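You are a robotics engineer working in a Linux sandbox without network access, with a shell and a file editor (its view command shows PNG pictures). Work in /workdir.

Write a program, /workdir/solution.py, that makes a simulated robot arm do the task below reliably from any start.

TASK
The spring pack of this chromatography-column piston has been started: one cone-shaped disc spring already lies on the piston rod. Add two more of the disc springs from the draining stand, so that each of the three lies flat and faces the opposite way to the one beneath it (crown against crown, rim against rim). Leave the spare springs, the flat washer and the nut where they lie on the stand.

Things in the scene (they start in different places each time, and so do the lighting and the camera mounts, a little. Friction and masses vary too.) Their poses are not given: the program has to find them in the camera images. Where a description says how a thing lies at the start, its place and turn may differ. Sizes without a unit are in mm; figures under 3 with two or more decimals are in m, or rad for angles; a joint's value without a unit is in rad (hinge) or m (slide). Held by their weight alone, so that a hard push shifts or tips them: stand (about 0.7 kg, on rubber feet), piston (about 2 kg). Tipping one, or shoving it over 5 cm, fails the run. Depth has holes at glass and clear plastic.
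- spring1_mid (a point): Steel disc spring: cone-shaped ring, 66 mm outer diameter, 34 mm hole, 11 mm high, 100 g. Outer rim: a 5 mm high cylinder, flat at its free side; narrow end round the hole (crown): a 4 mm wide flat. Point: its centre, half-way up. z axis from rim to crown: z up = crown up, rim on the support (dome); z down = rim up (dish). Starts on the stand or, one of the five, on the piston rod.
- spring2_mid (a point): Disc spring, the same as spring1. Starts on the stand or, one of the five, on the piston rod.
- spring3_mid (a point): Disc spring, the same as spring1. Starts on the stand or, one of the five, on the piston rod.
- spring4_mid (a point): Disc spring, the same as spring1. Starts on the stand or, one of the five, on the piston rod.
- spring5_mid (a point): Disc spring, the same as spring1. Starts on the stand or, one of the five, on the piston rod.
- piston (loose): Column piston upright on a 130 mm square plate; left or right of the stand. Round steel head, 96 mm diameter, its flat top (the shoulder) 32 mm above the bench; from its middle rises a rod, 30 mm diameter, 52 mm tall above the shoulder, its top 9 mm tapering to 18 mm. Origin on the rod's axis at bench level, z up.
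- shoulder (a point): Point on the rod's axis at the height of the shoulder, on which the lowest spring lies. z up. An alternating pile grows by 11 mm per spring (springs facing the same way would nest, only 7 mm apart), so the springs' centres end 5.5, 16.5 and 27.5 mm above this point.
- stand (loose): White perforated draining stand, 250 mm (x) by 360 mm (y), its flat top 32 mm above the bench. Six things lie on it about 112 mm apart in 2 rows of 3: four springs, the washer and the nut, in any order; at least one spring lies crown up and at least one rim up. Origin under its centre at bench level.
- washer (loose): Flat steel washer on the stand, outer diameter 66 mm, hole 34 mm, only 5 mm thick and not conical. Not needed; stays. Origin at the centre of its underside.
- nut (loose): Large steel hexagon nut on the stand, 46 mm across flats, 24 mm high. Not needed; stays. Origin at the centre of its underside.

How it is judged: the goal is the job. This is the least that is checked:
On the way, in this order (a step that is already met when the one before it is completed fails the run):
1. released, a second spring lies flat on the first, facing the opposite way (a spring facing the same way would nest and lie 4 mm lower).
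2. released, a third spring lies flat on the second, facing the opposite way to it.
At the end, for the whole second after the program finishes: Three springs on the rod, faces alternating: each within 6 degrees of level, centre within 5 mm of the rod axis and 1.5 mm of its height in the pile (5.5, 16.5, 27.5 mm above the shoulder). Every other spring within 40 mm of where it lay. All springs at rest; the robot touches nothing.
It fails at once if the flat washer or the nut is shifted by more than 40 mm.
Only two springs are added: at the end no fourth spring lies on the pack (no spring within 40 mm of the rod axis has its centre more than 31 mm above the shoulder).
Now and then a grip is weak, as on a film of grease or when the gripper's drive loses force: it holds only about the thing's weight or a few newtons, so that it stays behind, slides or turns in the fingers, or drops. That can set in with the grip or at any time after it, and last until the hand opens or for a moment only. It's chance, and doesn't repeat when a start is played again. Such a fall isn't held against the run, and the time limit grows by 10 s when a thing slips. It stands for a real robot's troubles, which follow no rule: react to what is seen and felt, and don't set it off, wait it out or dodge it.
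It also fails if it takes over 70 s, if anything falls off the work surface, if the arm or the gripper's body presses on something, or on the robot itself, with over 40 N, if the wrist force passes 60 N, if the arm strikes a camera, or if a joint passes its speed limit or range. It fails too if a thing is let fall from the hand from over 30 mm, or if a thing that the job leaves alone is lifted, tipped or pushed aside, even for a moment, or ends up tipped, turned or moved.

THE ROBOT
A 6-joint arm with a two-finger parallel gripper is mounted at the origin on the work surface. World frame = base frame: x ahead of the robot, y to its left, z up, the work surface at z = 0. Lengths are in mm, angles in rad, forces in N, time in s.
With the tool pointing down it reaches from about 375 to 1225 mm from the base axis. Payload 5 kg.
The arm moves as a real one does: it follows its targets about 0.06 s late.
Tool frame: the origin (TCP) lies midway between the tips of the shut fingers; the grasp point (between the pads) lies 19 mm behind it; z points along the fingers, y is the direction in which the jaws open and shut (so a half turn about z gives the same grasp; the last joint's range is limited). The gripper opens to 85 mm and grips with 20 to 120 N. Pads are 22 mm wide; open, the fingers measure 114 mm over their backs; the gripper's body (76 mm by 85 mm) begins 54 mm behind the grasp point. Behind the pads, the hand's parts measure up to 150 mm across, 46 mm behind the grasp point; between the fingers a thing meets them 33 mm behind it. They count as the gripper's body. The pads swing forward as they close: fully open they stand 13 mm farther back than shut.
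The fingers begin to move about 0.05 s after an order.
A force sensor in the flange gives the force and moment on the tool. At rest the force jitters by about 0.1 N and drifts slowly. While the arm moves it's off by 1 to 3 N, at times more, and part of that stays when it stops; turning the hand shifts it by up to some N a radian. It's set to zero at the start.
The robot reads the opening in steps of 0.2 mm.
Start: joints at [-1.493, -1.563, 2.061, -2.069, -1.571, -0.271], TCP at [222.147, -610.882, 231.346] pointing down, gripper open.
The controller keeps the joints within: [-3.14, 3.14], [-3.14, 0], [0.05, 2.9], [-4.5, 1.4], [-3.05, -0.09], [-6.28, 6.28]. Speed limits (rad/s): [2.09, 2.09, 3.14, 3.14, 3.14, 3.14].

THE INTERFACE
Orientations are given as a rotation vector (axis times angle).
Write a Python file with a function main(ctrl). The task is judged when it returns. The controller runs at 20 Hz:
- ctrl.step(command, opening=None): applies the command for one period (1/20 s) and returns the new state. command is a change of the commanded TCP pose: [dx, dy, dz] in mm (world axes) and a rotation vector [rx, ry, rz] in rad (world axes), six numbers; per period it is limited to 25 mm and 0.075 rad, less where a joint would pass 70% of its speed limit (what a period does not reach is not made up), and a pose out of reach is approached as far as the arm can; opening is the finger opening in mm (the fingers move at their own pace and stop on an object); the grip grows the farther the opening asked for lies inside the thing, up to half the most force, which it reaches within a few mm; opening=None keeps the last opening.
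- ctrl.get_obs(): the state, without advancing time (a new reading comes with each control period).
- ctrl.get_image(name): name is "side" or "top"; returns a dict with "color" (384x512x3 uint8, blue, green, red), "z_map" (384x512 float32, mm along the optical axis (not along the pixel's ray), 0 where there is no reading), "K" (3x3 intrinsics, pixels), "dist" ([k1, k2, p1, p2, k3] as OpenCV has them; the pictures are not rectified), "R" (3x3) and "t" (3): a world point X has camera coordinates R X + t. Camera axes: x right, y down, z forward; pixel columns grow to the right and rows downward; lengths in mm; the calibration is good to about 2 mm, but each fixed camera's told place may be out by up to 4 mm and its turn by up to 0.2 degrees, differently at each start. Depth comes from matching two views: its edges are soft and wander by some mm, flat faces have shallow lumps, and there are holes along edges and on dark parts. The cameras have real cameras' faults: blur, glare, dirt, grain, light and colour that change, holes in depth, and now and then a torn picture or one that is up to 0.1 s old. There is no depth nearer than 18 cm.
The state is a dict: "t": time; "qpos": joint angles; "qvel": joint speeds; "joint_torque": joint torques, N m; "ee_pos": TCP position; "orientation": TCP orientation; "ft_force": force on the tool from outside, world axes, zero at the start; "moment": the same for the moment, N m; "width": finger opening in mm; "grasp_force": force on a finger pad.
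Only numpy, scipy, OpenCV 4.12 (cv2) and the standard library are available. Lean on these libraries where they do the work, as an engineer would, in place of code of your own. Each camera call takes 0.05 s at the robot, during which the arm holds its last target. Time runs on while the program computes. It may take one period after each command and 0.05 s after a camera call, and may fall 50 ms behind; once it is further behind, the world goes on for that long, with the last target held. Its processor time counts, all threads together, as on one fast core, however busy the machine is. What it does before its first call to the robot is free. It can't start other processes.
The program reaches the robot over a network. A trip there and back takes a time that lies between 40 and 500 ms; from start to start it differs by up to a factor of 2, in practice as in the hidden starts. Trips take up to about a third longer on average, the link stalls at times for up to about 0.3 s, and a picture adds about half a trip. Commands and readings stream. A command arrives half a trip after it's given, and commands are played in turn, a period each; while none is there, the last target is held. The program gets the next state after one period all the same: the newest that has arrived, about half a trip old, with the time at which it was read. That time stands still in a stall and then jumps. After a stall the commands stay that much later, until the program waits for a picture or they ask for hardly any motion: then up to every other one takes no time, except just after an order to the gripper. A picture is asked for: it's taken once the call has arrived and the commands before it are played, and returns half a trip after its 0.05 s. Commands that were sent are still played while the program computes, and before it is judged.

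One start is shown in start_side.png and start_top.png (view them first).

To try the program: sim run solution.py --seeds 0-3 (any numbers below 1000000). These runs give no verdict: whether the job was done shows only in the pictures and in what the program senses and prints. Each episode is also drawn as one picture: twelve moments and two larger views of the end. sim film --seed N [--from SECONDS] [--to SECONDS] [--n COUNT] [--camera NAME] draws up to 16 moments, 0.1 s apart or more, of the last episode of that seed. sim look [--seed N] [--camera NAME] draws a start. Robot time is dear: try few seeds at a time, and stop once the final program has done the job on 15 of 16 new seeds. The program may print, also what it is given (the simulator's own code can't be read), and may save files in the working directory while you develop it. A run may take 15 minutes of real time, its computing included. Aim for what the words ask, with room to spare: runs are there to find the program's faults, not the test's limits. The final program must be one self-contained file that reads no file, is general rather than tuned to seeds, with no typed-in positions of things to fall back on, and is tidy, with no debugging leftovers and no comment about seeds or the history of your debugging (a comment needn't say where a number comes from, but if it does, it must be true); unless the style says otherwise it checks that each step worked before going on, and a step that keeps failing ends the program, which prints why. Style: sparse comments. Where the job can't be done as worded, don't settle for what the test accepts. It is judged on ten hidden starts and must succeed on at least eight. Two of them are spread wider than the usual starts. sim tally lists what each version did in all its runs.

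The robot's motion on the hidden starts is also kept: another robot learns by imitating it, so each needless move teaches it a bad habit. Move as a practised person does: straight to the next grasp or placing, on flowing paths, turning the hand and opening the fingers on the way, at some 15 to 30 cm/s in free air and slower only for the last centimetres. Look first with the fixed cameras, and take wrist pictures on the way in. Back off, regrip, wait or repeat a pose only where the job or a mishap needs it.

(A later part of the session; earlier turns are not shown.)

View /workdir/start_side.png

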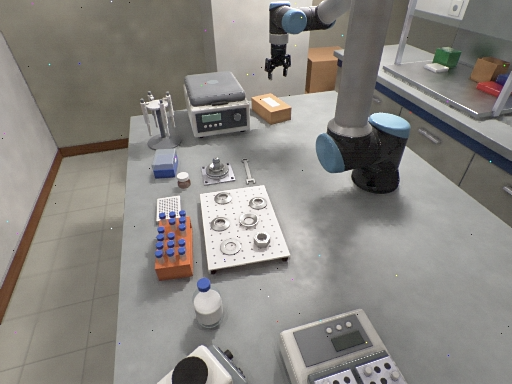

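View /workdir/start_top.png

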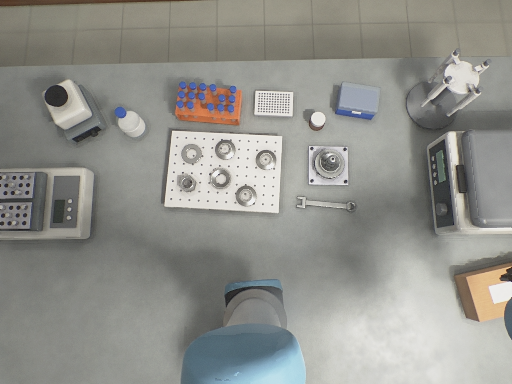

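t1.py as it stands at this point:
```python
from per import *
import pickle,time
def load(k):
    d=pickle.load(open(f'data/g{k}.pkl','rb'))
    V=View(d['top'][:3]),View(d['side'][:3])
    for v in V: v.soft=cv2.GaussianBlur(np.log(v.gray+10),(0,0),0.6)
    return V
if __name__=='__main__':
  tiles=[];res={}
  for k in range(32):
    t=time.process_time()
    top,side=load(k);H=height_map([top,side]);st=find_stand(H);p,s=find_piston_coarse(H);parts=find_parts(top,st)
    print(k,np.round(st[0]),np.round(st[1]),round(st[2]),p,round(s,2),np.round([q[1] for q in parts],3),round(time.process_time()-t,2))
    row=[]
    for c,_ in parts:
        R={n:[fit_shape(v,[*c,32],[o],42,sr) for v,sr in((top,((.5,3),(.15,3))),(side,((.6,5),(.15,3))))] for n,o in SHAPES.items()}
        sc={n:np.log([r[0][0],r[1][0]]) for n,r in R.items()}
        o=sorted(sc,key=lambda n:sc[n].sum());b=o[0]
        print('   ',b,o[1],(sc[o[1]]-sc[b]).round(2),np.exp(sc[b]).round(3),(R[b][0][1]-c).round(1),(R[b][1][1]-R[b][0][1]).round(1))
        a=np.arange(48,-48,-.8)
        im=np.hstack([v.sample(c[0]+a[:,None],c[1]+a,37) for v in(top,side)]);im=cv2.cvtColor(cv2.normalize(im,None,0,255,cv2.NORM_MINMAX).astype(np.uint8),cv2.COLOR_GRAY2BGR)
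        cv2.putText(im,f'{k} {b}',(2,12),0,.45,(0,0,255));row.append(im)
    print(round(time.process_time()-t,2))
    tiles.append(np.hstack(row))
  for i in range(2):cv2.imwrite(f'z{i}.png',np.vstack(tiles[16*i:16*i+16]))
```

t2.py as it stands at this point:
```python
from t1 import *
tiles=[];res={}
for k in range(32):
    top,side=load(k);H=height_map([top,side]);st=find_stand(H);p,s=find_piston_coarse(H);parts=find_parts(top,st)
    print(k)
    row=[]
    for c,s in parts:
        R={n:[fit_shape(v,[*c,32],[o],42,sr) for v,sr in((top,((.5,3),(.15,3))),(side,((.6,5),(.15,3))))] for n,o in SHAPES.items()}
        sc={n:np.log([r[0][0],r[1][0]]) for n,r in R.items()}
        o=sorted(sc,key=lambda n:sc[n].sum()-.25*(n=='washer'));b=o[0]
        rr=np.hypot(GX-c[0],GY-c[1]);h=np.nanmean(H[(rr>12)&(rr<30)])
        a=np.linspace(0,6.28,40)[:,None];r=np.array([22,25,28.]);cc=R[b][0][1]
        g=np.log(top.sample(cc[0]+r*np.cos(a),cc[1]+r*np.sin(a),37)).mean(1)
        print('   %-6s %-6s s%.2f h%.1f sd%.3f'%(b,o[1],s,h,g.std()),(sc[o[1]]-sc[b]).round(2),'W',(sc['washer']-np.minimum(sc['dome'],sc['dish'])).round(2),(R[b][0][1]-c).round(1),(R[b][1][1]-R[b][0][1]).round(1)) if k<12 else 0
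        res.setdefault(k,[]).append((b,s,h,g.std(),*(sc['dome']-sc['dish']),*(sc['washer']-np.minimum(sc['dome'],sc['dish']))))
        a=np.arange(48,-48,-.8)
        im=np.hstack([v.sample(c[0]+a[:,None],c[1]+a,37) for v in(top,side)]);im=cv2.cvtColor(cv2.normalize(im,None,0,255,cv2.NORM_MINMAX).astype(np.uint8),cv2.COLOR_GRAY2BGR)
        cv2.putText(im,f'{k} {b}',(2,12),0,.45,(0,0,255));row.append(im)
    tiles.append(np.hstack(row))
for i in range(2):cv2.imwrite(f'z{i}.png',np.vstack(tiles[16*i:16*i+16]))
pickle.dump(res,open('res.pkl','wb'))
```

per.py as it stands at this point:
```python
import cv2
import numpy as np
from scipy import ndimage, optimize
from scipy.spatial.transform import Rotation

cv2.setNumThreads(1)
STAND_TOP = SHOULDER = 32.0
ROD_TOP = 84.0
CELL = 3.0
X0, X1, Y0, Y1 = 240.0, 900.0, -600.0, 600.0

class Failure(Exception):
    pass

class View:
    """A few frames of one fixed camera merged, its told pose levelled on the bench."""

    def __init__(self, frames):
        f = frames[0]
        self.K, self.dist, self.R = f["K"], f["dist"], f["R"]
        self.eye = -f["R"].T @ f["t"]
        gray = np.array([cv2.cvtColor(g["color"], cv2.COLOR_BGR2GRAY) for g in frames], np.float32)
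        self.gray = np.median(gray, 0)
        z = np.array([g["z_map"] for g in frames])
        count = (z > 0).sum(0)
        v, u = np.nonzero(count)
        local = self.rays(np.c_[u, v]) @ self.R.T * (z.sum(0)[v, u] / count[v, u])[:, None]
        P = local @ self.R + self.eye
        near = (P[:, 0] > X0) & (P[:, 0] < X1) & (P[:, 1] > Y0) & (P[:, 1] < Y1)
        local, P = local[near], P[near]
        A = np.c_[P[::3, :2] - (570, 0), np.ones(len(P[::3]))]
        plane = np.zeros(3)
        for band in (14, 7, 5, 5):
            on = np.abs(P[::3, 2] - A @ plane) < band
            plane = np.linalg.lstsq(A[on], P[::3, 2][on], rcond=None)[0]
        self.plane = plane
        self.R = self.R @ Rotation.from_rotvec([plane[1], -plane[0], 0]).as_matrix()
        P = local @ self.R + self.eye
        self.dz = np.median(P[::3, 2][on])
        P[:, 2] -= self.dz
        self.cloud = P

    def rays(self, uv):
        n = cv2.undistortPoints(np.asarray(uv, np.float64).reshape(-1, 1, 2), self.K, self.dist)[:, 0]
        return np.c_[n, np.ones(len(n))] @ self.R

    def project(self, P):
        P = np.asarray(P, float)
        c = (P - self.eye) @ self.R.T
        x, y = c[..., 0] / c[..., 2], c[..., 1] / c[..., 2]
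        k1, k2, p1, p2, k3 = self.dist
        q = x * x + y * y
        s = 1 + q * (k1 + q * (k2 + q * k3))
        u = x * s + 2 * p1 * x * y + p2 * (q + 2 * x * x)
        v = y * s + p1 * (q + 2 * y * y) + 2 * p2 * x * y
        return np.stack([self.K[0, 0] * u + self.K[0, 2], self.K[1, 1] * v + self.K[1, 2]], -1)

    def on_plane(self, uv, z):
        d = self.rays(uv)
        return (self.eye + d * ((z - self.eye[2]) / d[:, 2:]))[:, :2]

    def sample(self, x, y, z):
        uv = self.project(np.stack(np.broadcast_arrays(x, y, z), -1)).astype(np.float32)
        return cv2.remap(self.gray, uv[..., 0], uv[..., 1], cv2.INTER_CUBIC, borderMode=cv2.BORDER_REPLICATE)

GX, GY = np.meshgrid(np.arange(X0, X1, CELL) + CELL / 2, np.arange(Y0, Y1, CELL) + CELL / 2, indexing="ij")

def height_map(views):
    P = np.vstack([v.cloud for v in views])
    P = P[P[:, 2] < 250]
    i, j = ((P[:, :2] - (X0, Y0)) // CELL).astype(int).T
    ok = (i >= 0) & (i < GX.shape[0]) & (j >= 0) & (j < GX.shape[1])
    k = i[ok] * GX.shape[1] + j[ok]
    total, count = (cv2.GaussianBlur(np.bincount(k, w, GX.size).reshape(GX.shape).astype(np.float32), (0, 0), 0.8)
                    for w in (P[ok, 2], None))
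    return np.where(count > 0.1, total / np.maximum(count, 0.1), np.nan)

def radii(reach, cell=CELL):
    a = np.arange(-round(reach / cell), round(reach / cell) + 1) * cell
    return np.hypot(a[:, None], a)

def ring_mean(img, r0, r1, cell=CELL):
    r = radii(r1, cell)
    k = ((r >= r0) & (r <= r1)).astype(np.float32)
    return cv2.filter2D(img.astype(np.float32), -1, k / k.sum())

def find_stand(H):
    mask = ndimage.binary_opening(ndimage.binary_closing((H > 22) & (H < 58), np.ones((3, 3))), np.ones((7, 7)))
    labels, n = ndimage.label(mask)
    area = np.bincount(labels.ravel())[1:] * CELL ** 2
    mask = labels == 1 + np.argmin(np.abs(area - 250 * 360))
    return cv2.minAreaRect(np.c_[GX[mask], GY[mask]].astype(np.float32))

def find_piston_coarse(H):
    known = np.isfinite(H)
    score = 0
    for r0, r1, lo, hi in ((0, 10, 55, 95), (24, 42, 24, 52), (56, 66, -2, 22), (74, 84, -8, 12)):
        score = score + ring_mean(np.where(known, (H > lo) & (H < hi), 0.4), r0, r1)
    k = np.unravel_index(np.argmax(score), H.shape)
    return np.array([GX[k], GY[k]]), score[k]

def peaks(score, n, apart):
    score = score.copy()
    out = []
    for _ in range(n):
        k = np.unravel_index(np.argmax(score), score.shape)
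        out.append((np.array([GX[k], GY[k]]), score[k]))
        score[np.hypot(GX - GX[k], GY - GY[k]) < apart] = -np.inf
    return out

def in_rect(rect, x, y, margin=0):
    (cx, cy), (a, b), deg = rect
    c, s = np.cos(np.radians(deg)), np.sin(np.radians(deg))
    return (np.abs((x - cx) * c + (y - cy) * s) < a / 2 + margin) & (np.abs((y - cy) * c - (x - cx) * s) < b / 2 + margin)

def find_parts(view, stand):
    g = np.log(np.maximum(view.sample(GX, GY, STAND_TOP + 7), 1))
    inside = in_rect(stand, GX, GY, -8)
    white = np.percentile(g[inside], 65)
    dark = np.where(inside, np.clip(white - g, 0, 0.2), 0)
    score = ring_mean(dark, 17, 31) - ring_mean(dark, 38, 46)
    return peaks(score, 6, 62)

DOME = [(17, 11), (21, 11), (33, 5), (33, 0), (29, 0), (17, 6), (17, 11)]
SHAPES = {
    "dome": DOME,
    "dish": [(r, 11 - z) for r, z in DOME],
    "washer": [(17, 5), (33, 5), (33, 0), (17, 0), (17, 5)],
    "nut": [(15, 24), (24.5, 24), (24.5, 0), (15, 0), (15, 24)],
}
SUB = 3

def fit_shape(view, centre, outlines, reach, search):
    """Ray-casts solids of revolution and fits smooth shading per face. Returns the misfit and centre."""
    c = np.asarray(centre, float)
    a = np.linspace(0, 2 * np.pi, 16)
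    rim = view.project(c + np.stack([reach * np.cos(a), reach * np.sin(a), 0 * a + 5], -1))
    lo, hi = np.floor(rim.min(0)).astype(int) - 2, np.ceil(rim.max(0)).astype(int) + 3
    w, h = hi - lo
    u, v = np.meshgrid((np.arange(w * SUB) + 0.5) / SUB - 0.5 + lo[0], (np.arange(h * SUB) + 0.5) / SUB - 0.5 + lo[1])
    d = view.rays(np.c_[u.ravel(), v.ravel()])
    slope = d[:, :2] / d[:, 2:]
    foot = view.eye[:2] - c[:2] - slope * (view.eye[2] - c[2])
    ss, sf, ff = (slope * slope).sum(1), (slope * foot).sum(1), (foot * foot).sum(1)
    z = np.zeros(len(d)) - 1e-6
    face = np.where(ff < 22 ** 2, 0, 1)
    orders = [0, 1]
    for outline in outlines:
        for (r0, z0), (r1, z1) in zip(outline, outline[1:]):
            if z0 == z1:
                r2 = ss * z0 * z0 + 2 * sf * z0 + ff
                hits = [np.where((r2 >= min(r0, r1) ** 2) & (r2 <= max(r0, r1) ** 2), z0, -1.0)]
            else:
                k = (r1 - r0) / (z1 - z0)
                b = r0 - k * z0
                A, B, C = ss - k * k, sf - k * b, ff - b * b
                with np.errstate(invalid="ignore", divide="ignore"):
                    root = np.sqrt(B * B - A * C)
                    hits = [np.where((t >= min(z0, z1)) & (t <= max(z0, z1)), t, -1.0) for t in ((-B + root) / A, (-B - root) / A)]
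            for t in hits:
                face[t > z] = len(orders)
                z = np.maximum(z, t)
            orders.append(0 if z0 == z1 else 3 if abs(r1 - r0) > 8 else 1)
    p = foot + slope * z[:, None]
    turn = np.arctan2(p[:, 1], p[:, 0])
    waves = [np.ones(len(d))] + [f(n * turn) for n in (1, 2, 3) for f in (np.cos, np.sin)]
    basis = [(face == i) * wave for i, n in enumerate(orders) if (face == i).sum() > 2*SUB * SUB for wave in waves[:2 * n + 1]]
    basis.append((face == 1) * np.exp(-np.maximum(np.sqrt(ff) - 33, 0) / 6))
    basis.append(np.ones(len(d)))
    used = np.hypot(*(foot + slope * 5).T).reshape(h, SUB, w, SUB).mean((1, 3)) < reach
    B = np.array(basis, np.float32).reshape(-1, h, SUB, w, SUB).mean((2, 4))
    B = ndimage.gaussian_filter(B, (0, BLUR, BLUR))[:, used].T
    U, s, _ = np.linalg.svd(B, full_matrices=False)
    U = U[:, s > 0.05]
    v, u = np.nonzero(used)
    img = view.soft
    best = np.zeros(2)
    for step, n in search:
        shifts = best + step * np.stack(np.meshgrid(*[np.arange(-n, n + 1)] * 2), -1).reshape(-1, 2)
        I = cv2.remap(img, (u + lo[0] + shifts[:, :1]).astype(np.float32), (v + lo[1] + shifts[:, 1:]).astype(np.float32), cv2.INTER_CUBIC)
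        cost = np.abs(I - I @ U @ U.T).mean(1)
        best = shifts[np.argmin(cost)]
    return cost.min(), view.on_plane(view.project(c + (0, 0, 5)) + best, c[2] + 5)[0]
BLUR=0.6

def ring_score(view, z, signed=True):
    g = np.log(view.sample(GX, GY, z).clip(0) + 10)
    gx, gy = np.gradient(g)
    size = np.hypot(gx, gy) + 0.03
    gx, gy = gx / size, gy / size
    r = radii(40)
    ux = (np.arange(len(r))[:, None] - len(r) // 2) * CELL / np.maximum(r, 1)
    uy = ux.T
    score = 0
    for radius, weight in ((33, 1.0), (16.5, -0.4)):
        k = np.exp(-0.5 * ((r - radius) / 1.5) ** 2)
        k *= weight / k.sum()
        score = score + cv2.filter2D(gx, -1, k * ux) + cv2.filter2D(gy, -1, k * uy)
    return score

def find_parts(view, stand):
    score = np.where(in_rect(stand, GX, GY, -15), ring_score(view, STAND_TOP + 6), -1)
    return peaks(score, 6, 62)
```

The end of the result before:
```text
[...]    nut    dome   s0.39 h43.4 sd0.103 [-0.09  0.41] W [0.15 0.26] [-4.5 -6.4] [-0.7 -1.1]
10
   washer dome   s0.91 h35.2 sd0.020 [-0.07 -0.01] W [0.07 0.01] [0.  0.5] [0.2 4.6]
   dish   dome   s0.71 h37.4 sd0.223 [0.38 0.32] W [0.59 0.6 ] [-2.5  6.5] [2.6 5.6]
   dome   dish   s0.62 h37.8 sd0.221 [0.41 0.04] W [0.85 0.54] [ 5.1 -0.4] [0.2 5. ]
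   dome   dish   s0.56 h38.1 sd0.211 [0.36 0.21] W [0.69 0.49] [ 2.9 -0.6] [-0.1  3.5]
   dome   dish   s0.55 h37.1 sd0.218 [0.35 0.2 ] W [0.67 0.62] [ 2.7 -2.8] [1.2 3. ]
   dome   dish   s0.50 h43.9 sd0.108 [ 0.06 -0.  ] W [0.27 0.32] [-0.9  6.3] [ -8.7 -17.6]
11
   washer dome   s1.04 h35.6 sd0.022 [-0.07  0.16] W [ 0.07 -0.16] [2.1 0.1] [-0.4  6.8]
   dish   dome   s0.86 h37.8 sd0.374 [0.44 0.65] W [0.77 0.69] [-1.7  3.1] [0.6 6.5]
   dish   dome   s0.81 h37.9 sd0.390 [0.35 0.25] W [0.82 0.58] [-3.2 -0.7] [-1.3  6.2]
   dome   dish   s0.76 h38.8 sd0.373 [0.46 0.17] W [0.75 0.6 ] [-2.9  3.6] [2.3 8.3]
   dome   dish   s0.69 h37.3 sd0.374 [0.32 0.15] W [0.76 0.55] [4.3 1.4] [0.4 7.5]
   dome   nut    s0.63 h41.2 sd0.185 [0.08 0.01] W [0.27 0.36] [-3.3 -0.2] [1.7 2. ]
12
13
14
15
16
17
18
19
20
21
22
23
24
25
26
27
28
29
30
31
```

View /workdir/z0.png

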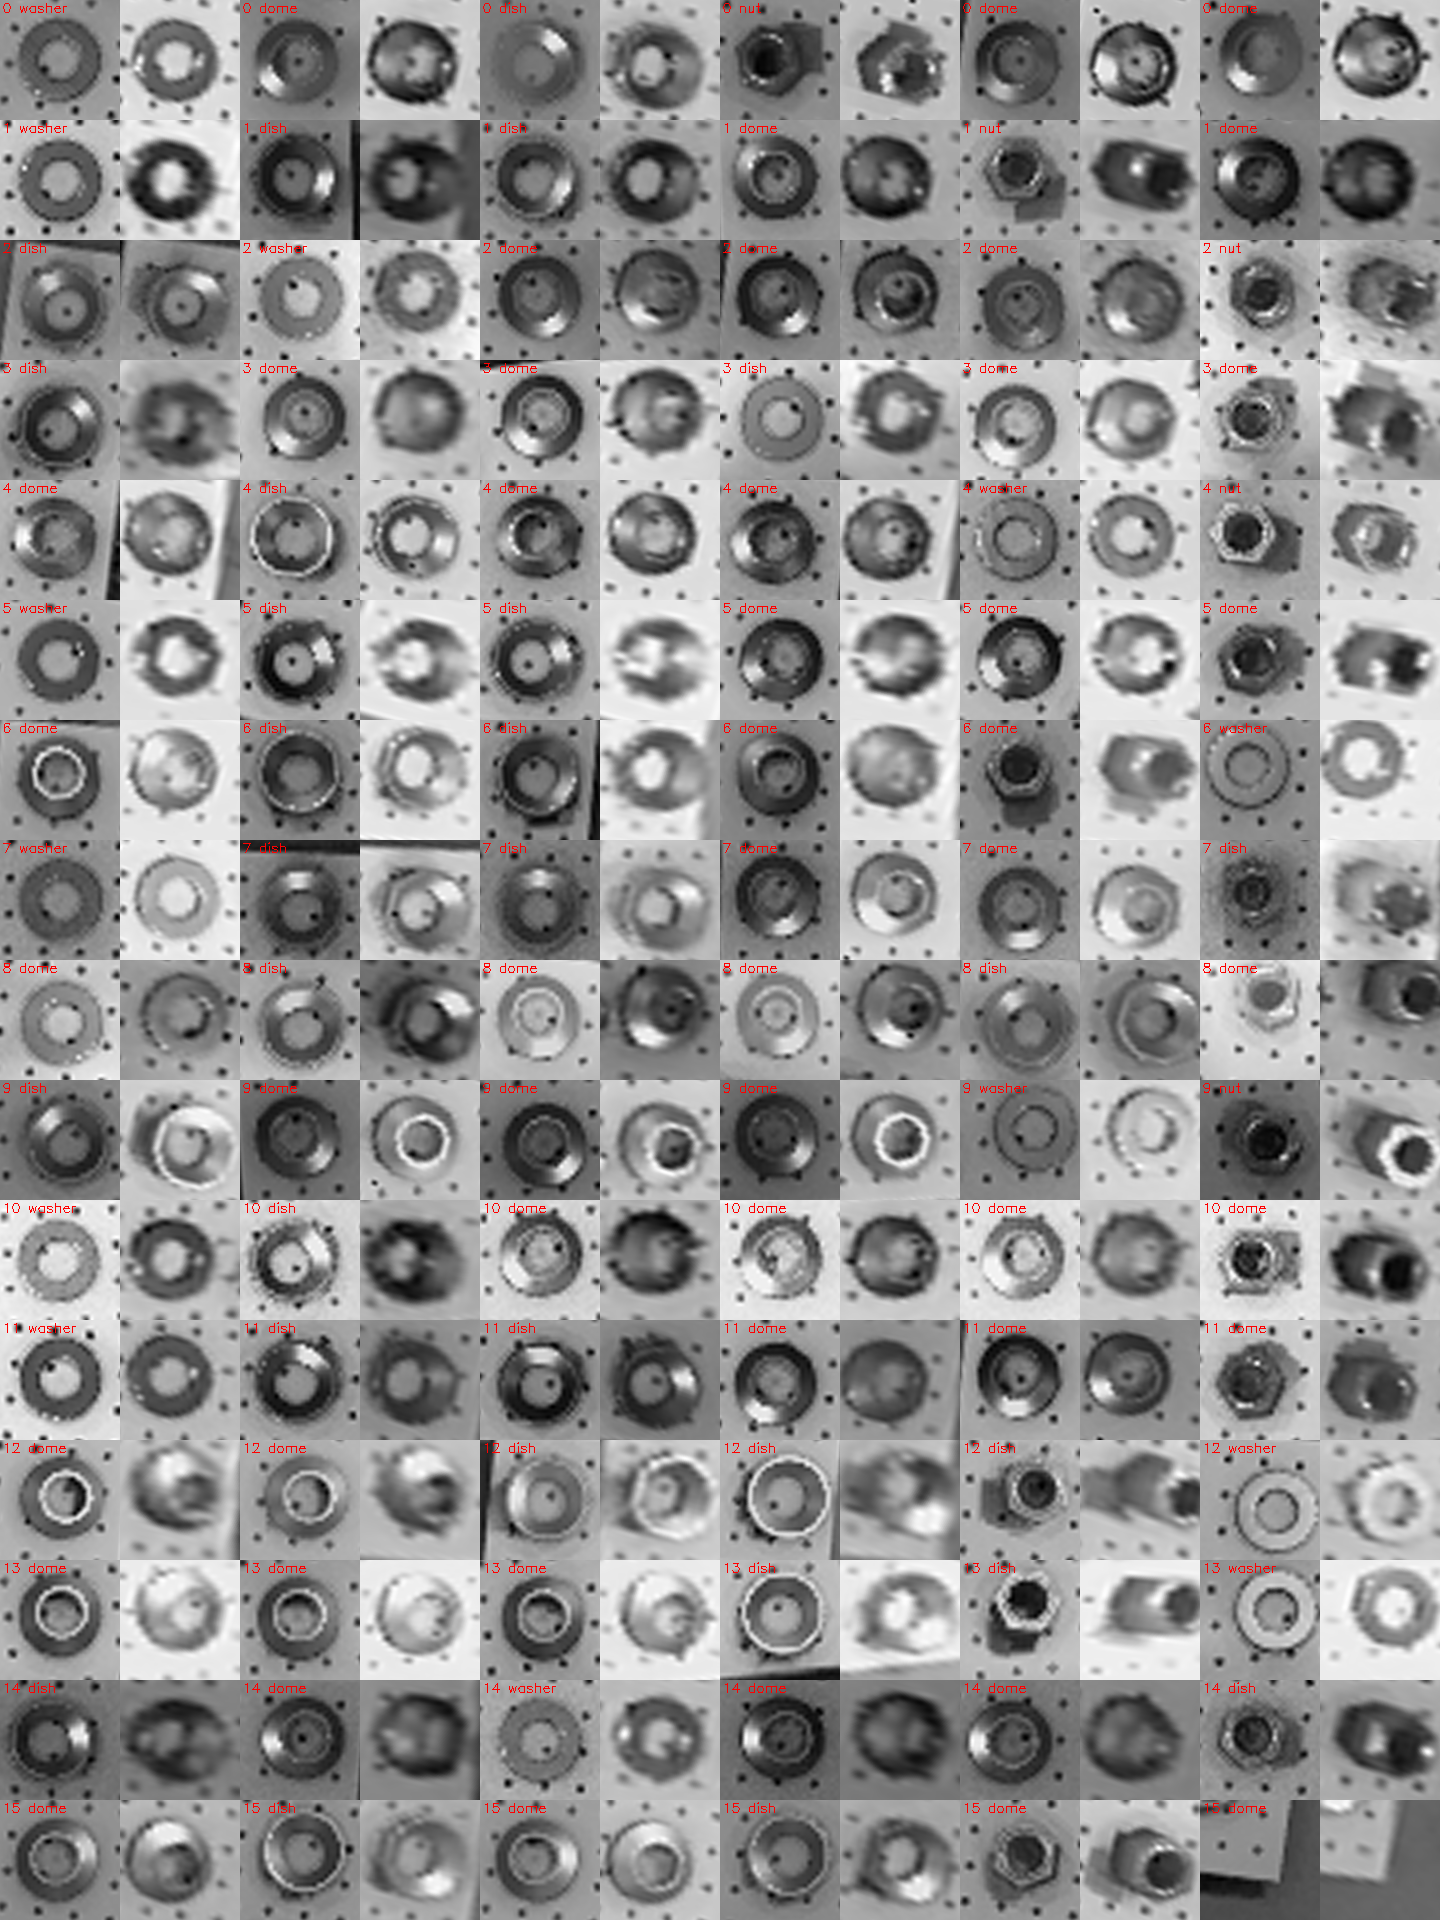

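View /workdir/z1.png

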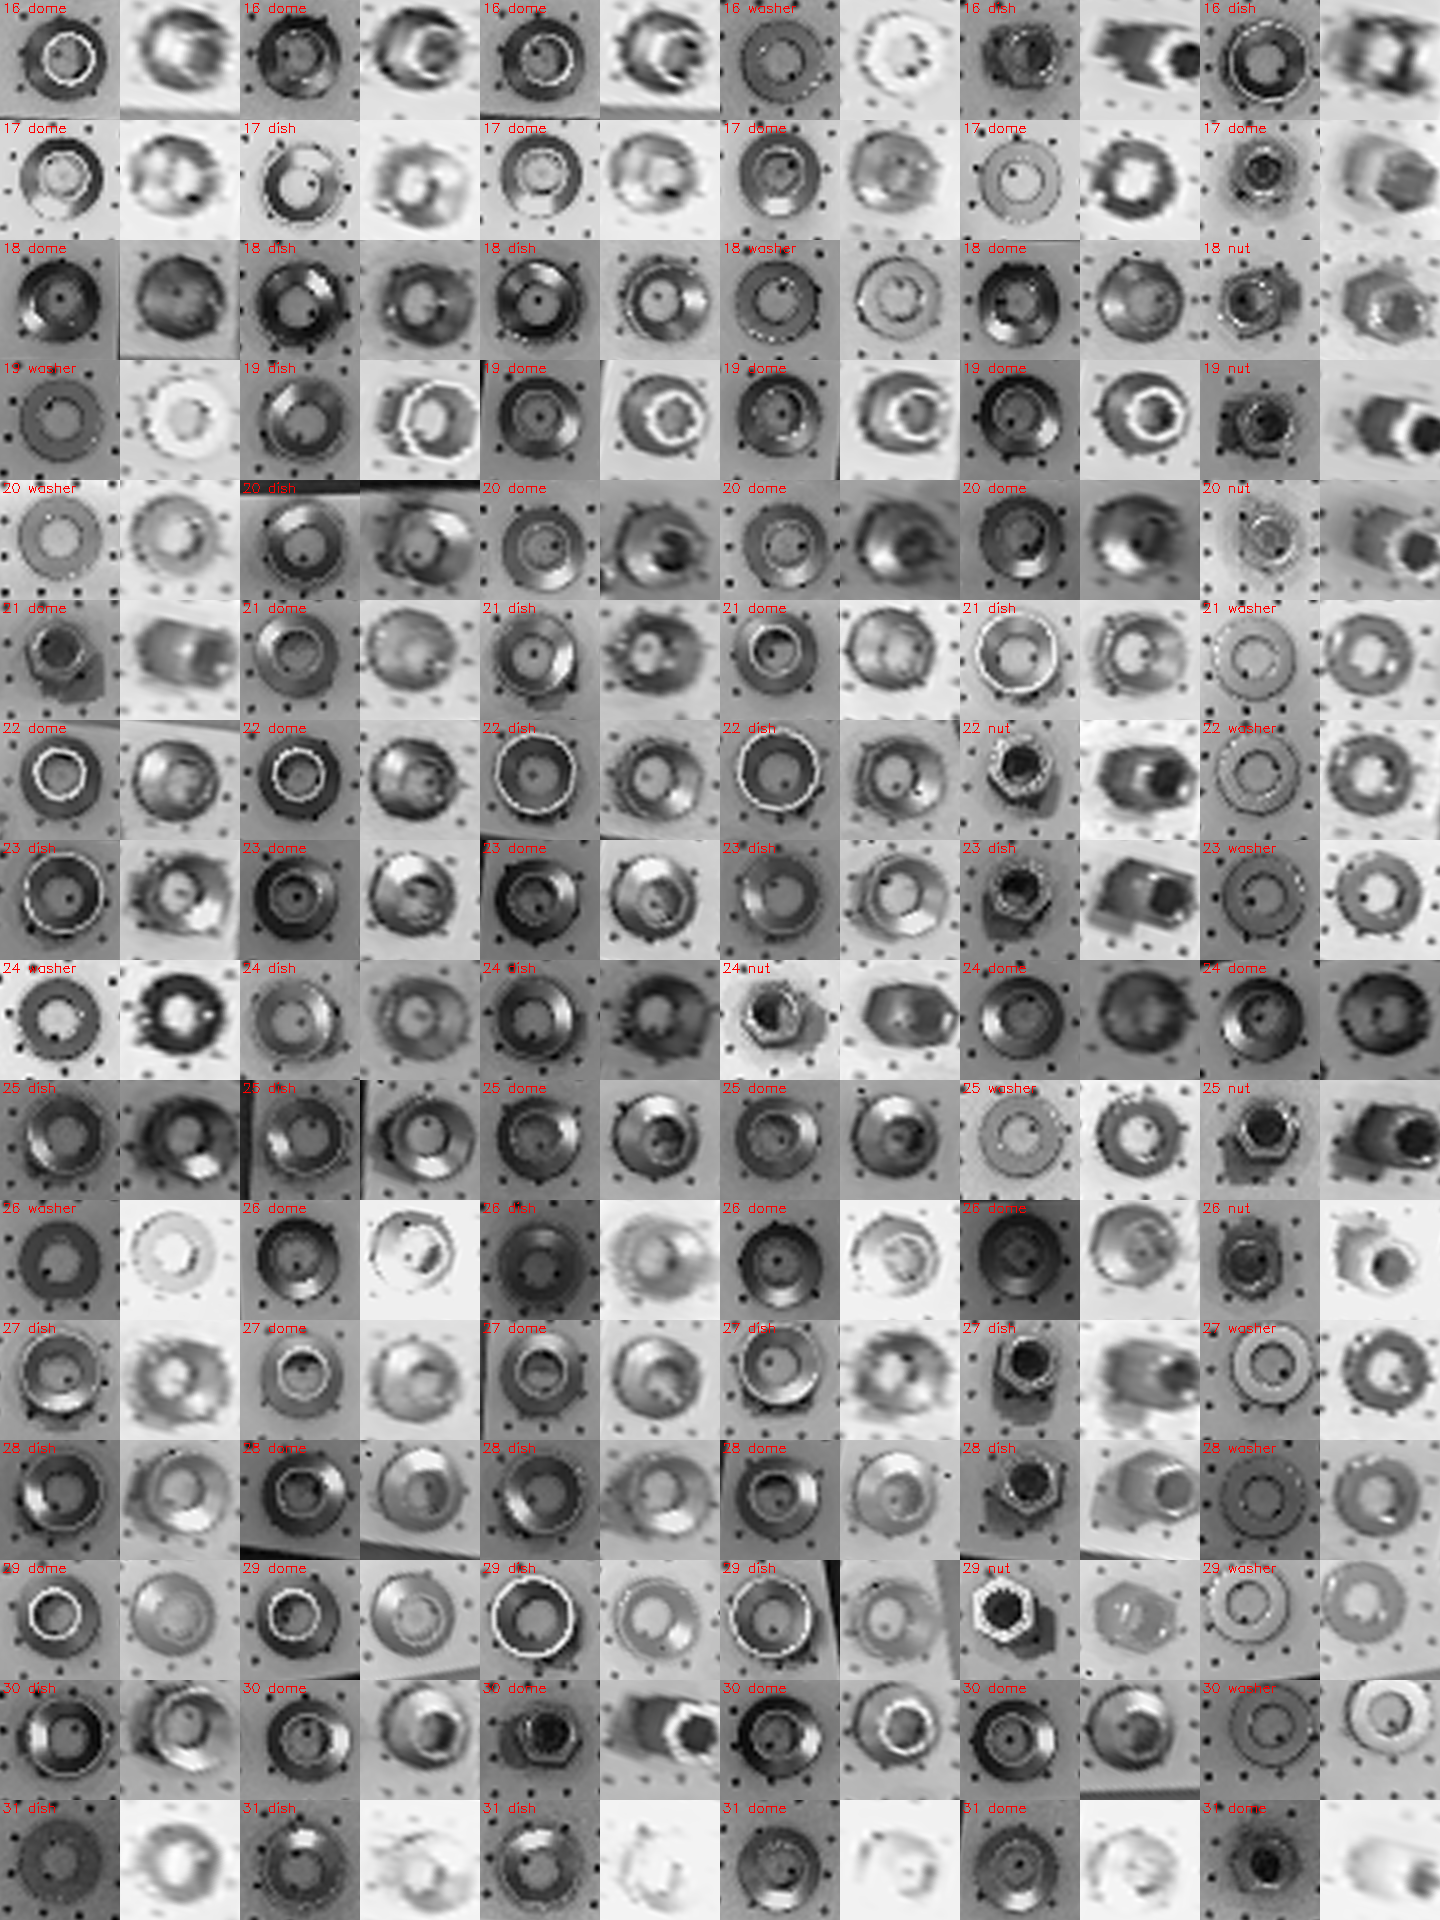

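```bash
cd /workdir; python3 - <<'E'
s=open('per.py').read()
s=s[:s.index('\ndef ring_score')]
s=s.replace('''    img = view.soft
''','''    pad = 10
    patch = cv2.getRectSubPix(view.log, (int(w + 2 * pad), int(h + 2 * pad)), (lo[0] + (w - 1) / 2, lo[1] + (h - 1) / 2))
    fine = np.zeros(np.multiply(patch.shape, 4), np.float32)
    fine[::4, ::4] = 16 * patch
    fine = cv2.GaussianBlur(fine, (0, 0), 4 * SOFT)
''').replace('''cv2.remap(img, (u + lo[0] + shifts[:, :1]).astype(np.float32), (v + lo[1] + shifts[:, 1:]).astype(np.float32), cv2.INTER_CUBIC)''','''cv2.remap(fine, np.float32(4 * (u + pad + shifts[:, :1])), np.float32(4 * (v + pad + shifts[:, 1:])), cv2.INTER_LINEAR)''')
s=s.replace('fine[::4, ::4] = 16 * patch','fine[::4, ::4] = 16 * (patch - patch.mean())').replace('BLUR=0.6','BLUR=0.75;SOFT=0.75')
s=s.replace("        z = np.array([g[","        self.log = np.log(self.gray + 10)\n        z = np.array([g[")
s+='''
def ring_score(view, z):
    g = np.log(view.sample(GX, GY, z).clip(0) + 10)
    gx, gy = np.gradient(g)
    size = gx * gx + gy * gy + 0.03 ** 2
    c2, s2 = (gx * gx - gy * gy) / size, 2 * gx * gy / size
    r = radii(40)
    a = np.arange(len(r)) - len(r) // 2
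    turn = 2 * np.arctan2(a, a[:, None])
    k = np.exp(-0.5 * ((r - 33) / 2) ** 2) + 1.3 * np.exp(-0.5 * ((r - 17) / 2) ** 2)
    k /= k.sum()
    return cv2.filter2D(c2, -1, k * np.cos(turn)) + cv2.filter2D(s2, -1, k * np.sin(turn))

def find_parts(view, stand, H):
    inside = in_rect(stand, GX, GY, -15)
    rise = np.nan_to_num(H - STAND_TOP, nan=5).clip(-5,30)
    tall = ring_mean(rise, 10, 24)
    nut = peaks(np.where(inside, tall, -9), 2, 60)
    score = np.where(inside & (np.hypot(GX - nut[0][0][0], GY - nut[0][0][1]) > 55), ring_score(view, STAND_TOP + 7), -1)
    return nut,peaks(score, 6, 62)
'''
open('per.py','w').write(s)
E
cat > t2.py <<'E'
from t1 import *
del SHAPES['nut']
for k in range(32):
    top,side=load(k);H=height_map([top,side]);st=find_stand(H);nut,parts=find_parts(top,st,H)
    print(k,'nut',np.round([n[1] for n in nut],1),np.round([n[1] for n in parts],2))
    for c,s in parts[:5]:
        R={n:[fit_shape(v,[*c,32],[o],42,sr) for v,sr in((top,((.5,3),(.12,3))),(side,((.6,5),(.15,3))))] for n,o in SHAPES.items()}
        sc={n:np.log([r[0][0],r[1][0]]) for n,r in R.items()}
        o=sorted(sc,key=lambda n:sc[n].sum()-.5*(n=='washer'));b=o[0]
        rr=np.hypot(GX-c[0],GY-c[1]);h=np.nanmean(H[(rr>15)&(rr<32)])
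        a=np.linspace(0,6.28,40)[:,None];r=np.array([22,25,28.]);cc=R[b][0][1]
        g=np.log(top.sample(cc[0]+r*np.cos(a),cc[1]+r*np.sin(a),37)).mean(1)
        print('   %-6s h%.1f sd%.2f'%(b,h,g.std()),(sc['dish']-sc['dome']).round(2),'W',(sc['washer']-np.minimum(sc['dome'],sc['dish'])).round(2),(R[b][0][1]-c).round(1),(R[b][1][1]-R[b][0][1]).round(1))
E
OMP_NUM_THREADS=1 python3 t2.py
```

```text
0 nut [13.3  7.1] [0.55 0.53 0.51 0.47 0.43 0.23]
   washer h36.0 sd0.03 [0.06 0.18] W [ 0.08 -0.  ] [2.8 0. ] [-4.   2.5]
   dome   h37.8 sd0.20 [0.24 0.21] W [0.74 0.73] [ 1.2 -0.3] [-2.3  1.2]
   dome   h39.2 sd0.22 [0.23 0.19] W [0.62 0.75] [2.  0.3] [-1.2  0.3]
   dome   h38.9 sd0.21 [0.05 0.11] W [0.7  0.48] [ 1.6 -1.2] [-1.4  1.9]
   dish   h37.6 sd0.12 [-0.2  -0.48] W [0.34 0.64] [ 5.9 -6. ] [-5.9  6. ]
1 nut [14.3  7. ] [0.62 0.61 0.6  0.59 0.52 0.25]
   dome   h38.8 sd0.28 [0.36 0.24] W [0.74 0.9 ] [-1.2  1.2] [-0.2  5.3]
   washer h35.6 sd0.02 [0.09 0.02] W [0.01 0.18] [ 0.4 -1.2] [-1.4  7.4]
   dish   h37.5 sd0.38 [-0.38 -0.43] W [0.89 0.69] [-1.2 -2.4] [-0.4  7.5]
   dome   h38.1 sd0.34 [0.38 0.25] W [0.89 0.81] [-2.1  1.2] [-0.7  5.6]
   dish   h38.3 sd0.28 [-0.41 -0.88] W [0.91 1.13] [-2.1  0.3] [-0.3  6.2]
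2 nut [15.   6.9] [0.62 0.57 0.56 0.56 0.53 0.22]
   dish   h38.1 sd0.31 [-0.41 -0.33] W [0.83 0.75] [ 2.6 -0.4] [2.6 0.5]
   dome   h39.6 sd0.35 [0.24 0.21] W [0.76 0.75] [-0.5  0.8] [3.9 1. ]
   dome   h38.3 sd0.15 [0.05 0.18] W [0.33 0.77] [1.1 1.3] [ 2.6 -0.8]
   washer h36.0 sd0.06 [0.07 0.15] W [ 0.31 -0.04] [2.7 2.7] [3.8 0.3]
   dome   h39.1 sd0.35 [0.24 0.2 ] W [0.79 0.67] [-0.3 -1.3] [2.  0.7]
3 nut [15.3  8. ] [0.6  0.58 0.55 0.52 0.5  0.22]
   dome   h40.2 sd0.26 [0.41 0.02] W [0.77 0.75] [1.3 1.2] [4.6 0.9]
   dome   h38.7 sd0.29 [0.42 0.12] W [0.84 0.92] [0.5 1.2] [3.3 1.9]
   dome   h37.8 sd0.28 [0.33 0.02] W [0.86 0.74] [ 1.9 -3.4] [3.9 0.3]
   washer h35.4 sd0.06 [ 0.01 -0.06] W [0.25 0.14] [ 1.1 -2. ] [3.3 1.8]
   dish   h39.1 sd0.26 [-0.29 -0.51] W [0.7  0.77] [ 2.7 -2.6] [4.6 1.5]
4 nut [15.8  7.5] [0.55 0.53 0.53 0.47 0.46 0.24]
   dome   h38.5 sd0.26 [0.09 0.21] W [0.49 0.39] [-0.6 -2. ] [2.  3.8]
   dome   h39.1 sd0.31 [0.29 0.09] W [0.7  0.46] [ 0.3 -1.3] [3.4 5.3]
   dome   h38.7 sd0.30 [0.2  0.29] W [0.62 0.54] [1.3 0.3] [2.7 5.5]
   dish   h39.0 sd0.25 [-0.2 -0.4] W [0.49 0.54] [-1.2  4.5] [1.  1.8]
   washer h36.3 sd0.07 [0.09 0.01] W [0.33 0.04] [-1.6  3.7] [1.6 1.2]
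5 nut [15.6  7.9] [0.75 0.65 0.61 0.61 0.56 0.23]
   washer h35.3 sd0.04 [ 0.1  -0.02] W [ 0.11 -0.07] [ 0.1 -2.9] [2.8 0.8]
   dish   h38.1 sd0.31 [-0.36 -0.49] W [0.7  0.95] [ 0.9 -2.9] [ 2.2 -0.4]
   dish   h38.2 sd0.29 [-0.26 -0.31] W [0.58 0.86] [-0.7 -2.7] [ 1.6 -1.7]
   dome   h39.9 sd0.30 [0.29 0.35] W [0.61 0.81] [ 1.1 -1.4] [2.8 0.2]
   dome   h38.7 sd0.31 [0.37 0.21] W [0.74 0.52] [-0.8 -0.3] [ 1.7 -1.1]
6 nut [14.5  7.1] [0.68 0.59 0.58 0.52 0.5  0.23]
   dome   h38.2 sd0.20 [0.26 0.21] W [0.6  0.81] [2.5 0.7] [5.3 2.9]
   dish   h39.2 sd0.31 [-0.37 -0.8 ] W [0.72 1.02] [-1.1  1.9] [6.7 2.7]
   dome   h38.5 sd0.27 [0.22 0.04] W [0.69 0.8 ] [-2.4 -0.9] [6.9 1.6]
   washer h35.4 sd0.06 [-0.12 -0.03] W [ 0.31 -0.07] [-2.8 -2.3] [5.2 3.3]
   dish   h39.0 sd0.24 [-0.22 -0.53] W [0.68 0.88] [-0.4  3.6] [5.2 2.2]
7 nut [16.2  6.7] [0.61 0.55 0.51 0.51 0.47 0.21]
   washer h35.9 sd0.02 [ 0.13 -0.09] W [ 0.11 -0.12] [ 0.4 -0.4] [0.7 0.7]
   dish   h39.2 sd0.34 [-0.31 -0.28] W [0.74 0.63] [2.  2.4] [-0.5  0.1]
   dome   h38.8 sd0.33 [0.39 0.18] W [0.82 0.84] [-0.4 -2.8] [-0.3  0.7]
   dome   h39.2 sd0.33 [0.26 0.25] W [0.86 0.78] [0.4 0. ] [0.8 0.9]
   dish   h38.5 sd0.31 [-0.4  -0.37] W [0.81 0.72] [-0.4 -2. ] [-0.2 -0.4]
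8 nut [17.   6.8] [0.57 0.56 0.56 0.48 0.38 0.19]
   dome   h38.4 sd0.13 [0.17 0.25] W [0.62 0.58] [ 0.1 -1.3] [ 6.2 -3.3]
   dome   h38.9 sd0.12 [0.13 0.27] W [0.53 0.77] [-1.3 -0.5] [ 5.6 -4.2]
   dish   h38.2 sd0.20 [-0.44 -0.32] W [0.9  0.96] [ 3.4 -1. ] [ 4.8 -5.2]
   washer h35.6 sd0.04 [0.02 0.17] W [0.18 0.31] [5.5 4.1] [ 5.7 -6.8]
   dish   h36.8 sd0.16 [-0.08 -0.37] W [0.5  0.69] [ 4.  -3.3] [ 5.  -4.8]
9 nut [15.7  7.5] [0.6  0.57 0.54 0.52 0.5  0.23]
   dome   h38.6 sd0.33 [0.22 0.16] W [0.66 0.53] [-0.4 -0.8] [-1.4  0.5]
   dome   h39.6 sd0.35 [0.19 0.4 ] W [0.74 0.56] [1.2 0.5] [-2.1 -0.2]
   dome   h38.4 sd0.33 [0.3  0.61] W [0.74 0.76] [2.9 0.2] [-2.  -0.5]
   washer h35.3 sd0.03 [-0.07 -0.18] W [0.13 0.18] [-1.4  3.6] [-3.8  0.4]
   dish   h39.5 sd0.32 [-0.35 -0.3 ] W [0.71 0.54] [3.7 0.2] [-1.8 -0.7]
10 nut [15.2  6.1] [0.55 0.53 0.51 0.51 0.44 0.17]
   washer h35.2 sd0.02 [0.14 0.05] W [0.09 0.13] [-0.4  0.4] [0.5 3.6]
   dome   h37.4 sd0.22 [0.32 0.  ] W [0.67 0.59] [-0.4  0.4] [1.3 3.6]
   dish   h38.2 sd0.22 [-0.44 -0.46] W [0.72 0.8 ] [ 1.6 -1.4] [1.8 4.2]
   dome   h38.1 sd0.22 [0.43 0.06] W [0.9  0.71] [ 2.1 -0.6] [0.5 4.6]
   dome   h37.7 sd0.21 [0.31 0.25] W [0.68 0.64] [ 3.  -0.5] [-0.2  3.4]
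11 nut [15.2  7.4] [0.67 0.64 0.64 0.6  0.58 0.25]
   washer h35.7 sd0.02 [0.02 0.05] W [ 0.07 -0.15] [-1.2 -0.4] [-0.3  7.3]
   dome   h38.9 sd0.38 [0.45 0.2 ] W [0.81 0.7 ] [0.4 0.8] [1.1 8.1]
   dome   h37.5 sd0.37 [0.33 0.09] W [0.79 0.61] [1.2 1.3] [0.3 8.3]
   dish   h38.4 sd0.39 [-0.28 -0.23] W [0.83 0.61] [ 2.4 -0.6] [-0.8  6.5]
   dish   h38.7 sd0.38 [-0.41 -0.74] W [0.82 0.85] [1.6 0.4] [0.6 6.8]
12 nut [14.9  6.7] [0.61 0.6  0.57 0.55 0.51 0.21]
   dome   h39.5 sd0.22 [0.26 0.47] W [0.54 0.99] [-0.8  3.5] [ 5.7 -3.6]
   dome   h38.5 sd0.18 [-0.    0.52] W [0.27 1.29] [-2.   2.1] [ 7.4 -3.6]
   washer h34.5 sd0.04 [-0.22 -0.05] W [0.29 0.05] [2.4 0.3] [6.4 2.2]
   dish   h38.6 sd0.21 [-0.21  0.01] W [0.53 0.24] [-0.4  2. ] [ 5.3 -0.4]
   dish   h37.2 sd0.27 [-0.29 -0.3 ] W [0.75 0.62] [ 2.8 -0.8] [3.3 0.2]
13 nut [16.7  7. ] [0.68 0.65 0.64 0.56 0.53 0.23]
   dome   h38.9 sd0.15 [0.1  0.09] W [0.53 0.71] [ 2.1 -0.4] [ 3.4 -2.1]
   dome   h38.3 sd0.20 [ 0.04 -0.02] W [0.53 0.65] [-1.3  1.2] [ 3.  -3.4]
   dome   h38.8 sd0.16 [0.06 0.2 ] W [0.63 0.76] [2.5 0.4] [ 1.8 -0.7]
   washer h35.6 sd0.01 [-0.14 -0.13] W [0.09 0.34] [ 1.8 -2. ] [1.7 2.1]
   dish   h38.3 sd0.18 [-0.19 -0.48] W [0.6  0.96] [ 1.3 -4. ] [ 3.3 -1.8]
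14 nut [15.3  7.3] [0.59 0.58 0.54 0.48 0.41 0.22]
   dome   h38.9 sd0.32 [ 0.14 -0.02] W [0.57 0.79] [ 1.6 -2.1] [2.5 1.1]
   dome   h38.4 sd0.33 [ 0.2  -0.03] W [0.7  0.67] [ 1.9 -0.9] [ 1.6 -3.8]
   dome   h37.4 sd0.33 [0.22 0.18] W [0.65 0.84] [-0.8  0.4] [ 1.1 -1.9]
   dish   h37.7 sd0.34 [-0.34  0.  ] W [0.59 0.71] [ 2.8 -0.5] [ 1.1 -2.9]
   washer h35.7 sd0.02 [0.03 0.01] W [ 0.03 -0.  ] [ 0.4 -3.6] [ 0.8 -2.1]
15 nut [17.3  8.3] [0.65 0.59 0.55 0.48 0.46 0.24]
   dome   h39.3 sd0.32 [0.48 0.19] W [0.95 0.78] [-0.   0.4] [-1.3  3.8]
   dome   h40.2 sd0.34 [0.32 0.4 ] W [0.79 0.85] [-0.4  0.4] [-2.   3.4]
   washer h34.8 sd0.02 [-0.08 -0.14] W [0.12 0.2 ] [-1.3  3.6] [-4.1  4.6]
   dish   h39.7 sd0.25 [-0.36  0.02] W [0.74 0.68] [2.9 0.4] [-3.8  5.3]
   dish   h38.5 sd0.28 [-0.46 -0.11] W [0.91 0.68] [ 3.6 -0.3] [-3.   3.8]
16 nut [14.8  8.5] [0.66 0.6  0.52 0.48 0.44 0.2 ]
   dome   h39.1 sd0.12 [0.29 0.03] W [0.58 0.69] [ 0.5 -1.2] [ 5.  -2.3]
   dome   h40.3 sd0.16 [0.13 0.27] W [0.51 0.46] [-0.3 -0.4] [ 6.1 -3. ]
   dome   h38.9 sd0.24 [0.24 0.36] W [0.64 0.69] [2.9 0.5] [ 5.6 -3.6]
   dish   h38.8 sd0.16 [-0.34 -0.38] W [0.68 0.8 ] [ 1.  -1.9] [ 5.5 -3.4]
   washer h35.2 sd0.05 [ 0.16 -0.27] W [ 0.26 -0.13] [4.8 3.9] [ 2.5 -5.4]
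17 nut [16.3  6.5] [0.61 0.61 0.57 0.48 0.38 0.23]
   dome   h37.9 sd0.21 [0.68 0.02] W [1.1  0.63] [ 1.7 -1.6] [0.7 3.3]
   dome   h38.9 sd0.20 [ 0.07 -0.04] W [0.44 0.4 ] [2.  1.3] [0.9 3.4]
   dome   h38.6 sd0.18 [0.51 0.02] W [0.89 0.67] [ 1.3 -0.8] [1.4 4.2]
   dish   h37.9 sd0.20 [-0.46 -0.45] W [0.94 1.02] [4.  0.3] [ 0.  -0.3]
   washer h35.5 sd0.03 [-0.01  0.05] W [0.21 0.16] [ 3.6 -1.9] [-1.3  5.5]
18 nut [13.8  8. ] [0.63 0.55 0.53 0.51 0.5  0.2 ]
   dome   h39.5 sd0.32 [0.31 0.13] W [0.68 0.52] [-1.2  0.4] [ 1.7 -2.3]
   dish   h38.8 sd0.34 [-0.25 -0.31] W [0.63 0.49] [0.8 1.3] [ 1.5 -3.1]
   dish   h38.3 sd0.36 [-0.18 -0.58] W [0.54 0.58] [-1.2  1.9] [ 0.6 -4.3]
   dome   h38.1 sd0.38 [0.18 0.02] W [0.52 0.39] [ 0.4 -2. ] [ 2.  -2.2]
   washer h36.1 sd0.07 [ 0.13 -0.14] W [0.25 0.08] [ 3.6 -2.9] [-0.3 -3.5]
19 nut [16.8  7. ] [0.6  0.58 0.55 0.54 0.52 0.24]
   dome   h38.2 sd0.33 [0.32 0.5 ] W [0.68 0.84] [2.  0.4] [ 1.1 -5.3]
   dome   h38.3 sd0.33 [0.3  0.28] W [0.66 0.53] [0.4 0.4] [ 2.1 -4.3]
   dish   h38.6 sd0.32 [-0.21 -0.23] W [0.65 0.43] [2.5 1.2] [ 0.5 -0.1]
   dome   h37.3 sd0.22 [0.12 0.36] W [0.61 0.65] [0.9 1.2] [ 1.8 -8.5]
   washer h35.4 sd0.02 [ 0.03 -0.17] W [ 0.1  -0.03] [0.4 2. ] [ 0.7 -5.1]
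20 nut [14.2  7.5] [0.58 0.57 0.53 0.53 0.51 0.22]
   washer h34.7 sd0.02 [-0.02  0.16] W [0.08 0.07] [-0.4  0. ] [ 0.4 -0. ]
   dish   h39.2 sd0.37 [-0.27 -0.24] W [0.93 0.65] [ 1.7 -0.4] [-0.7 -2.6]
   dome   h38.7 sd0.27 [0.48 0.13] W [0.78 0.45] [ 2.4 -1.2] [-0.6 -2.5]
   dome   h39.1 sd0.20 [0.19 0.1 ] W [0.62 0.65] [-0.8  0.4] [ 2.  -0.8]
   dome   h39.9 sd0.30 [0.06 0.08] W [0.59 0.74] [-0.8 -0.4] [0.8 0.4]
21 nut [15.8  6.9] [0.58 0.58 0.56 0.52 0.48 0.23]
   dome   h38.8 sd0.22 [0.2  0.07] W [0.44 0.78] [-2.8 -0.6] [5.  2.4]
   dome   h39.0 sd0.28 [ 0.35 -0.11] W [0.71 0.83] [ 0.8 -0.3] [4.7 2.8]
   dish   h39.8 sd0.32 [-0.2  -0.43] W [0.61 0.67] [-0.3 -1.2] [3.2 3.6]
   dish   h39.8 sd0.23 [-0.2 -0.4] W [0.5  0.65] [-3.  1.] [2.3 3.2]
   washer h36.7 sd0.07 [0.04 0.1 ] W [ 0.27 -0.05] [ 0.7 -4.4] [0.4 4.1]
22 nut [15.4  6.9] [0.74 0.71 0.59 0.59 0.48 0.23]
   dome   h38.9 sd0.17 [ 0.41 -0.01] W [0.8  0.94] [0. 0.] [-3.9  1.8]
   dome   h37.8 sd0.19 [0.19 0.09] W [0.74 1.02] [0.2 0.8] [-3.2  2.4]
   dish   h40.1 sd0.22 [-0.26 -0.62] W [0.67 1.05] [1.3 2.6] [-3.2  1.3]
   dish   h39.1 sd0.20 [-0.43 -0.65] W [0.84 1.05] [3.1 0.8] [-3.2  1.3]
   washer h35.4 sd0.07 [0.03 0.21] W [ 0.33 -0.  ] [-0.3 -3.6] [-2.9  2.5]
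23 nut [15.8  7.1] [0.61 0.57 0.55 0.54 0.5  0.18]
   dome   h39.3 sd0.25 [0.25 0.15] W [0.79 0.86] [1.2 0.4] [1.9 1.5]
   dome   h39.5 sd0.33 [0.41 0.21] W [0.9  0.73] [0.4 0.4] [1.3 0.3]
   dish   h39.1 sd0.29 [-0.33 -0.22] W [0.81 0.78] [0.4 1.3] [0.  0.4]
   dish   h39.2 sd0.16 [-0.23 -0.31] W [0.7 0.9] [ 3.9 -2. ] [2. 1.]
   washer h36.6 sd0.03 [0.01 0.17] W [0.07 0.12] [-1.3  1.1] [-0.5  0.1]
24 nut [15.5  6.9] [0.63 0.61 0.59 0.56 0.49 0.24]
   washer h35.2 sd0.03 [0.09 0.15] W [-0.04 -0.14] [1.3 0.4] [ 3.1 -2.7]
   dome   h37.6 sd0.34 [0.29 0.15] W [0.74 0.9 ] [ 0.5 -2. ] [ 4.1 -3.8]
   dome   h39.1 sd0.35 [0.19 0.13] W [0.88 0.73] [-1.2 -1.6] [ 3.9 -3.6]
   dish   h38.1 sd0.32 [-0.26 -0.28] W [0.66 0.67] [-0.8 -0.4] [ 2.4 -4.4]
   dish   h38.1 sd0.32 [-0.16 -0.41] W [0.73 0.71] [ 3.8 -1.6] [ 2.8 -3.3]
25 nut [14.8  6.7] [0.56 0.55 0.49 0.46 0.42 0.22]
   dome   h38.9 sd0.29 [0.26 0.24] W [0.73 0.78] [1.3 0.4] [ 1.3 -0.4]
   dome   h38.2 sd0.31 [0.32 0.24] W [0.82 0.64] [2.2 2.1] [0.1 1. ]
   dish   h38.0 sd0.30 [-0.37 -0.38] W [0.93 0.79] [1.  5.2] [-2.3 -3.9]
   dish   h37.8 sd0.31 [-0.36 -0.18] W [0.72 0.6 ] [0.5 3.6] [-1.3 -0.4]
   washer h35.1 sd0.01 [-0.07 -0.15] W [0.02 0.15] [-1.9  3.6] [-2. -1.]
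26 nut [15.1  6.7] [0.68 0.66 0.58 0.56 0.51 0.22]
   washer h35.5 sd0.02 [0.09 0.01] W [ 0.04 -0.14] [ 2.6 -0.3] [5.2 2.8]
   dome   h38.2 sd0.36 [0.45 0.06] W [0.97 0.62] [1.6 2.1] [6.1 4.8]
   dome   h38.1 sd0.33 [0.37 0.36] W [0.89 0.94] [ 2.4 -0.3] [5.6 2.1]
   dome   h37.5 sd0.25 [0.19 0.07] W [0.68 0.82] [1.7 0.9] [5.8 0.6]
   dish   h39.2 sd0.21 [-0.09 -0.27] W [0.49 0.63] [2.  1.2] [5.1 1.5]
27 nut [15.6  6.7] [0.58 0.57 0.54 0.49 0.45 0.2 ]
   washer h34.7 sd0.03 [-0.19 -0.09] W [ 0.22 -0.04] [-1.3  2. ] [-6.5  3.6]
   dome   h38.5 sd0.21 [ 0.1  -0.04] W [0.49 0.79] [-3.  -1.2] [-1.   2.3]
   dome   h36.9 sd0.27 [ 0.38 -0.  ] W [0.78 0.85] [ 0.4 -1.2] [-2.   1.6]
   dish   h39.6 sd0.29 [-0.29 -0.39] W [0.7 1. ] [-1.3  1.3] [-3.2  2.2]
   dish   h37.7 sd0.26 [-0.32 -0.59] W [0.71 1.08] [-1.3  3.6] [-3.5  1.9]
28 nut [15.7  7.5] [0.65 0.6  0.54 0.5  0.46 0.19]
   dome   h39.2 sd0.37 [0.19 0.25] W [0.72 0.67] [-0.5 -0.9] [2.4 1.6]
   dome   h40.1 sd0.37 [0.28 0.17] W [0.69 0.72] [ 1.2 -0.3] [3.5 1.6]
   dish   h37.2 sd0.37 [-0.42 -0.16] W [0.82 0.72] [0.8 4.1] [0.2 0.5]
   dish   h38.4 sd0.38 [-0.51 -0.35] W [1.03 0.77] [2.4 3.3] [0.8 0.7]
   washer h35.4 sd0.02 [-0.17 -0.06] W [0.14 0.11] [-3.   1.2] [-0.9  1.3]
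29 nut [14.9  6.9] [0.67 0.64 0.61 0.51 0.5  0.21]
   dome   h38.8 sd0.21 [0.22 0.21] W [0.55 0.78] [0.9 2.8] [-0.2  1.8]
   dome   h38.6 sd0.21 [0.18 0.28] W [0.65 0.88] [1.1 0.4] [-0.7  1.5]
   dish   h39.3 sd0.23 [-0.3  -0.47] W [0.66 0.56] [-2.   0.8] [0.9 1.1]
   washer h36.4 sd0.06 [-0.13 -0.07] W [0.28 0.06] [2.1 5.1] [-0.1  0.8]
   dish   h38.2 sd0.25 [-0.23 -0.24] W [0.59 0.37] [ 2.9 -1.2] [1.2 3.5]
30 nut [16.6  7.8] [0.57 0.56 0.56 0.54 0.45 0.24]
   dome   h39.7 sd0.35 [0.33 0.37] W [0.8  0.91] [-0.4 -1.2] [8.6 1.3]
   dome   h37.7 sd0.36 [0.45 0.48] W [0.81 0.79] [-0.8  0.8] [10.1  0.8]
   dish   h38.2 sd0.36 [-0.34 -0.23] W [0.75 0.74] [2.7 0.5] [7.  0.5]
   dome   h38.5 sd0.34 [0.53 0.13] W [0.89 0.79] [-0.4 -0. ] [ 9.6 -0.1]
   washer h36.5 sd0.03 [-0.02 -0.17] W [0.05 0.25] [0.4 2.8] [10.8  0.5]
31 nut [16.7  6.9] [0.53 0.52 0.5  0.44 0.4  0.23]
   dome   h37.3 sd0.30 [0.18 0.2 ] W [0.66 0.43] [-1.2  0.5] [-0.9  0.9]
   dome   h38.5 sd0.31 [0.3  0.23] W [0.64 0.45] [-0.2  1.3] [-5.1 -1.2]
   washer h34.9 sd0.04 [ 0.04 -0.1 ] W [0.09 0.35] [ 3.6 -1.9] [-4.  -0.6]
   dish   h39.2 sd0.30 [-0.33 -0.32] W [0.8  0.64] [ 3.3 -2.4] [-4.2 -0.5]
   dish   h38.7 sd0.32 [-0.23 -0.33] W [0.66 0.8 ] [3.2 2. ] [-4.7 -2.8]
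```

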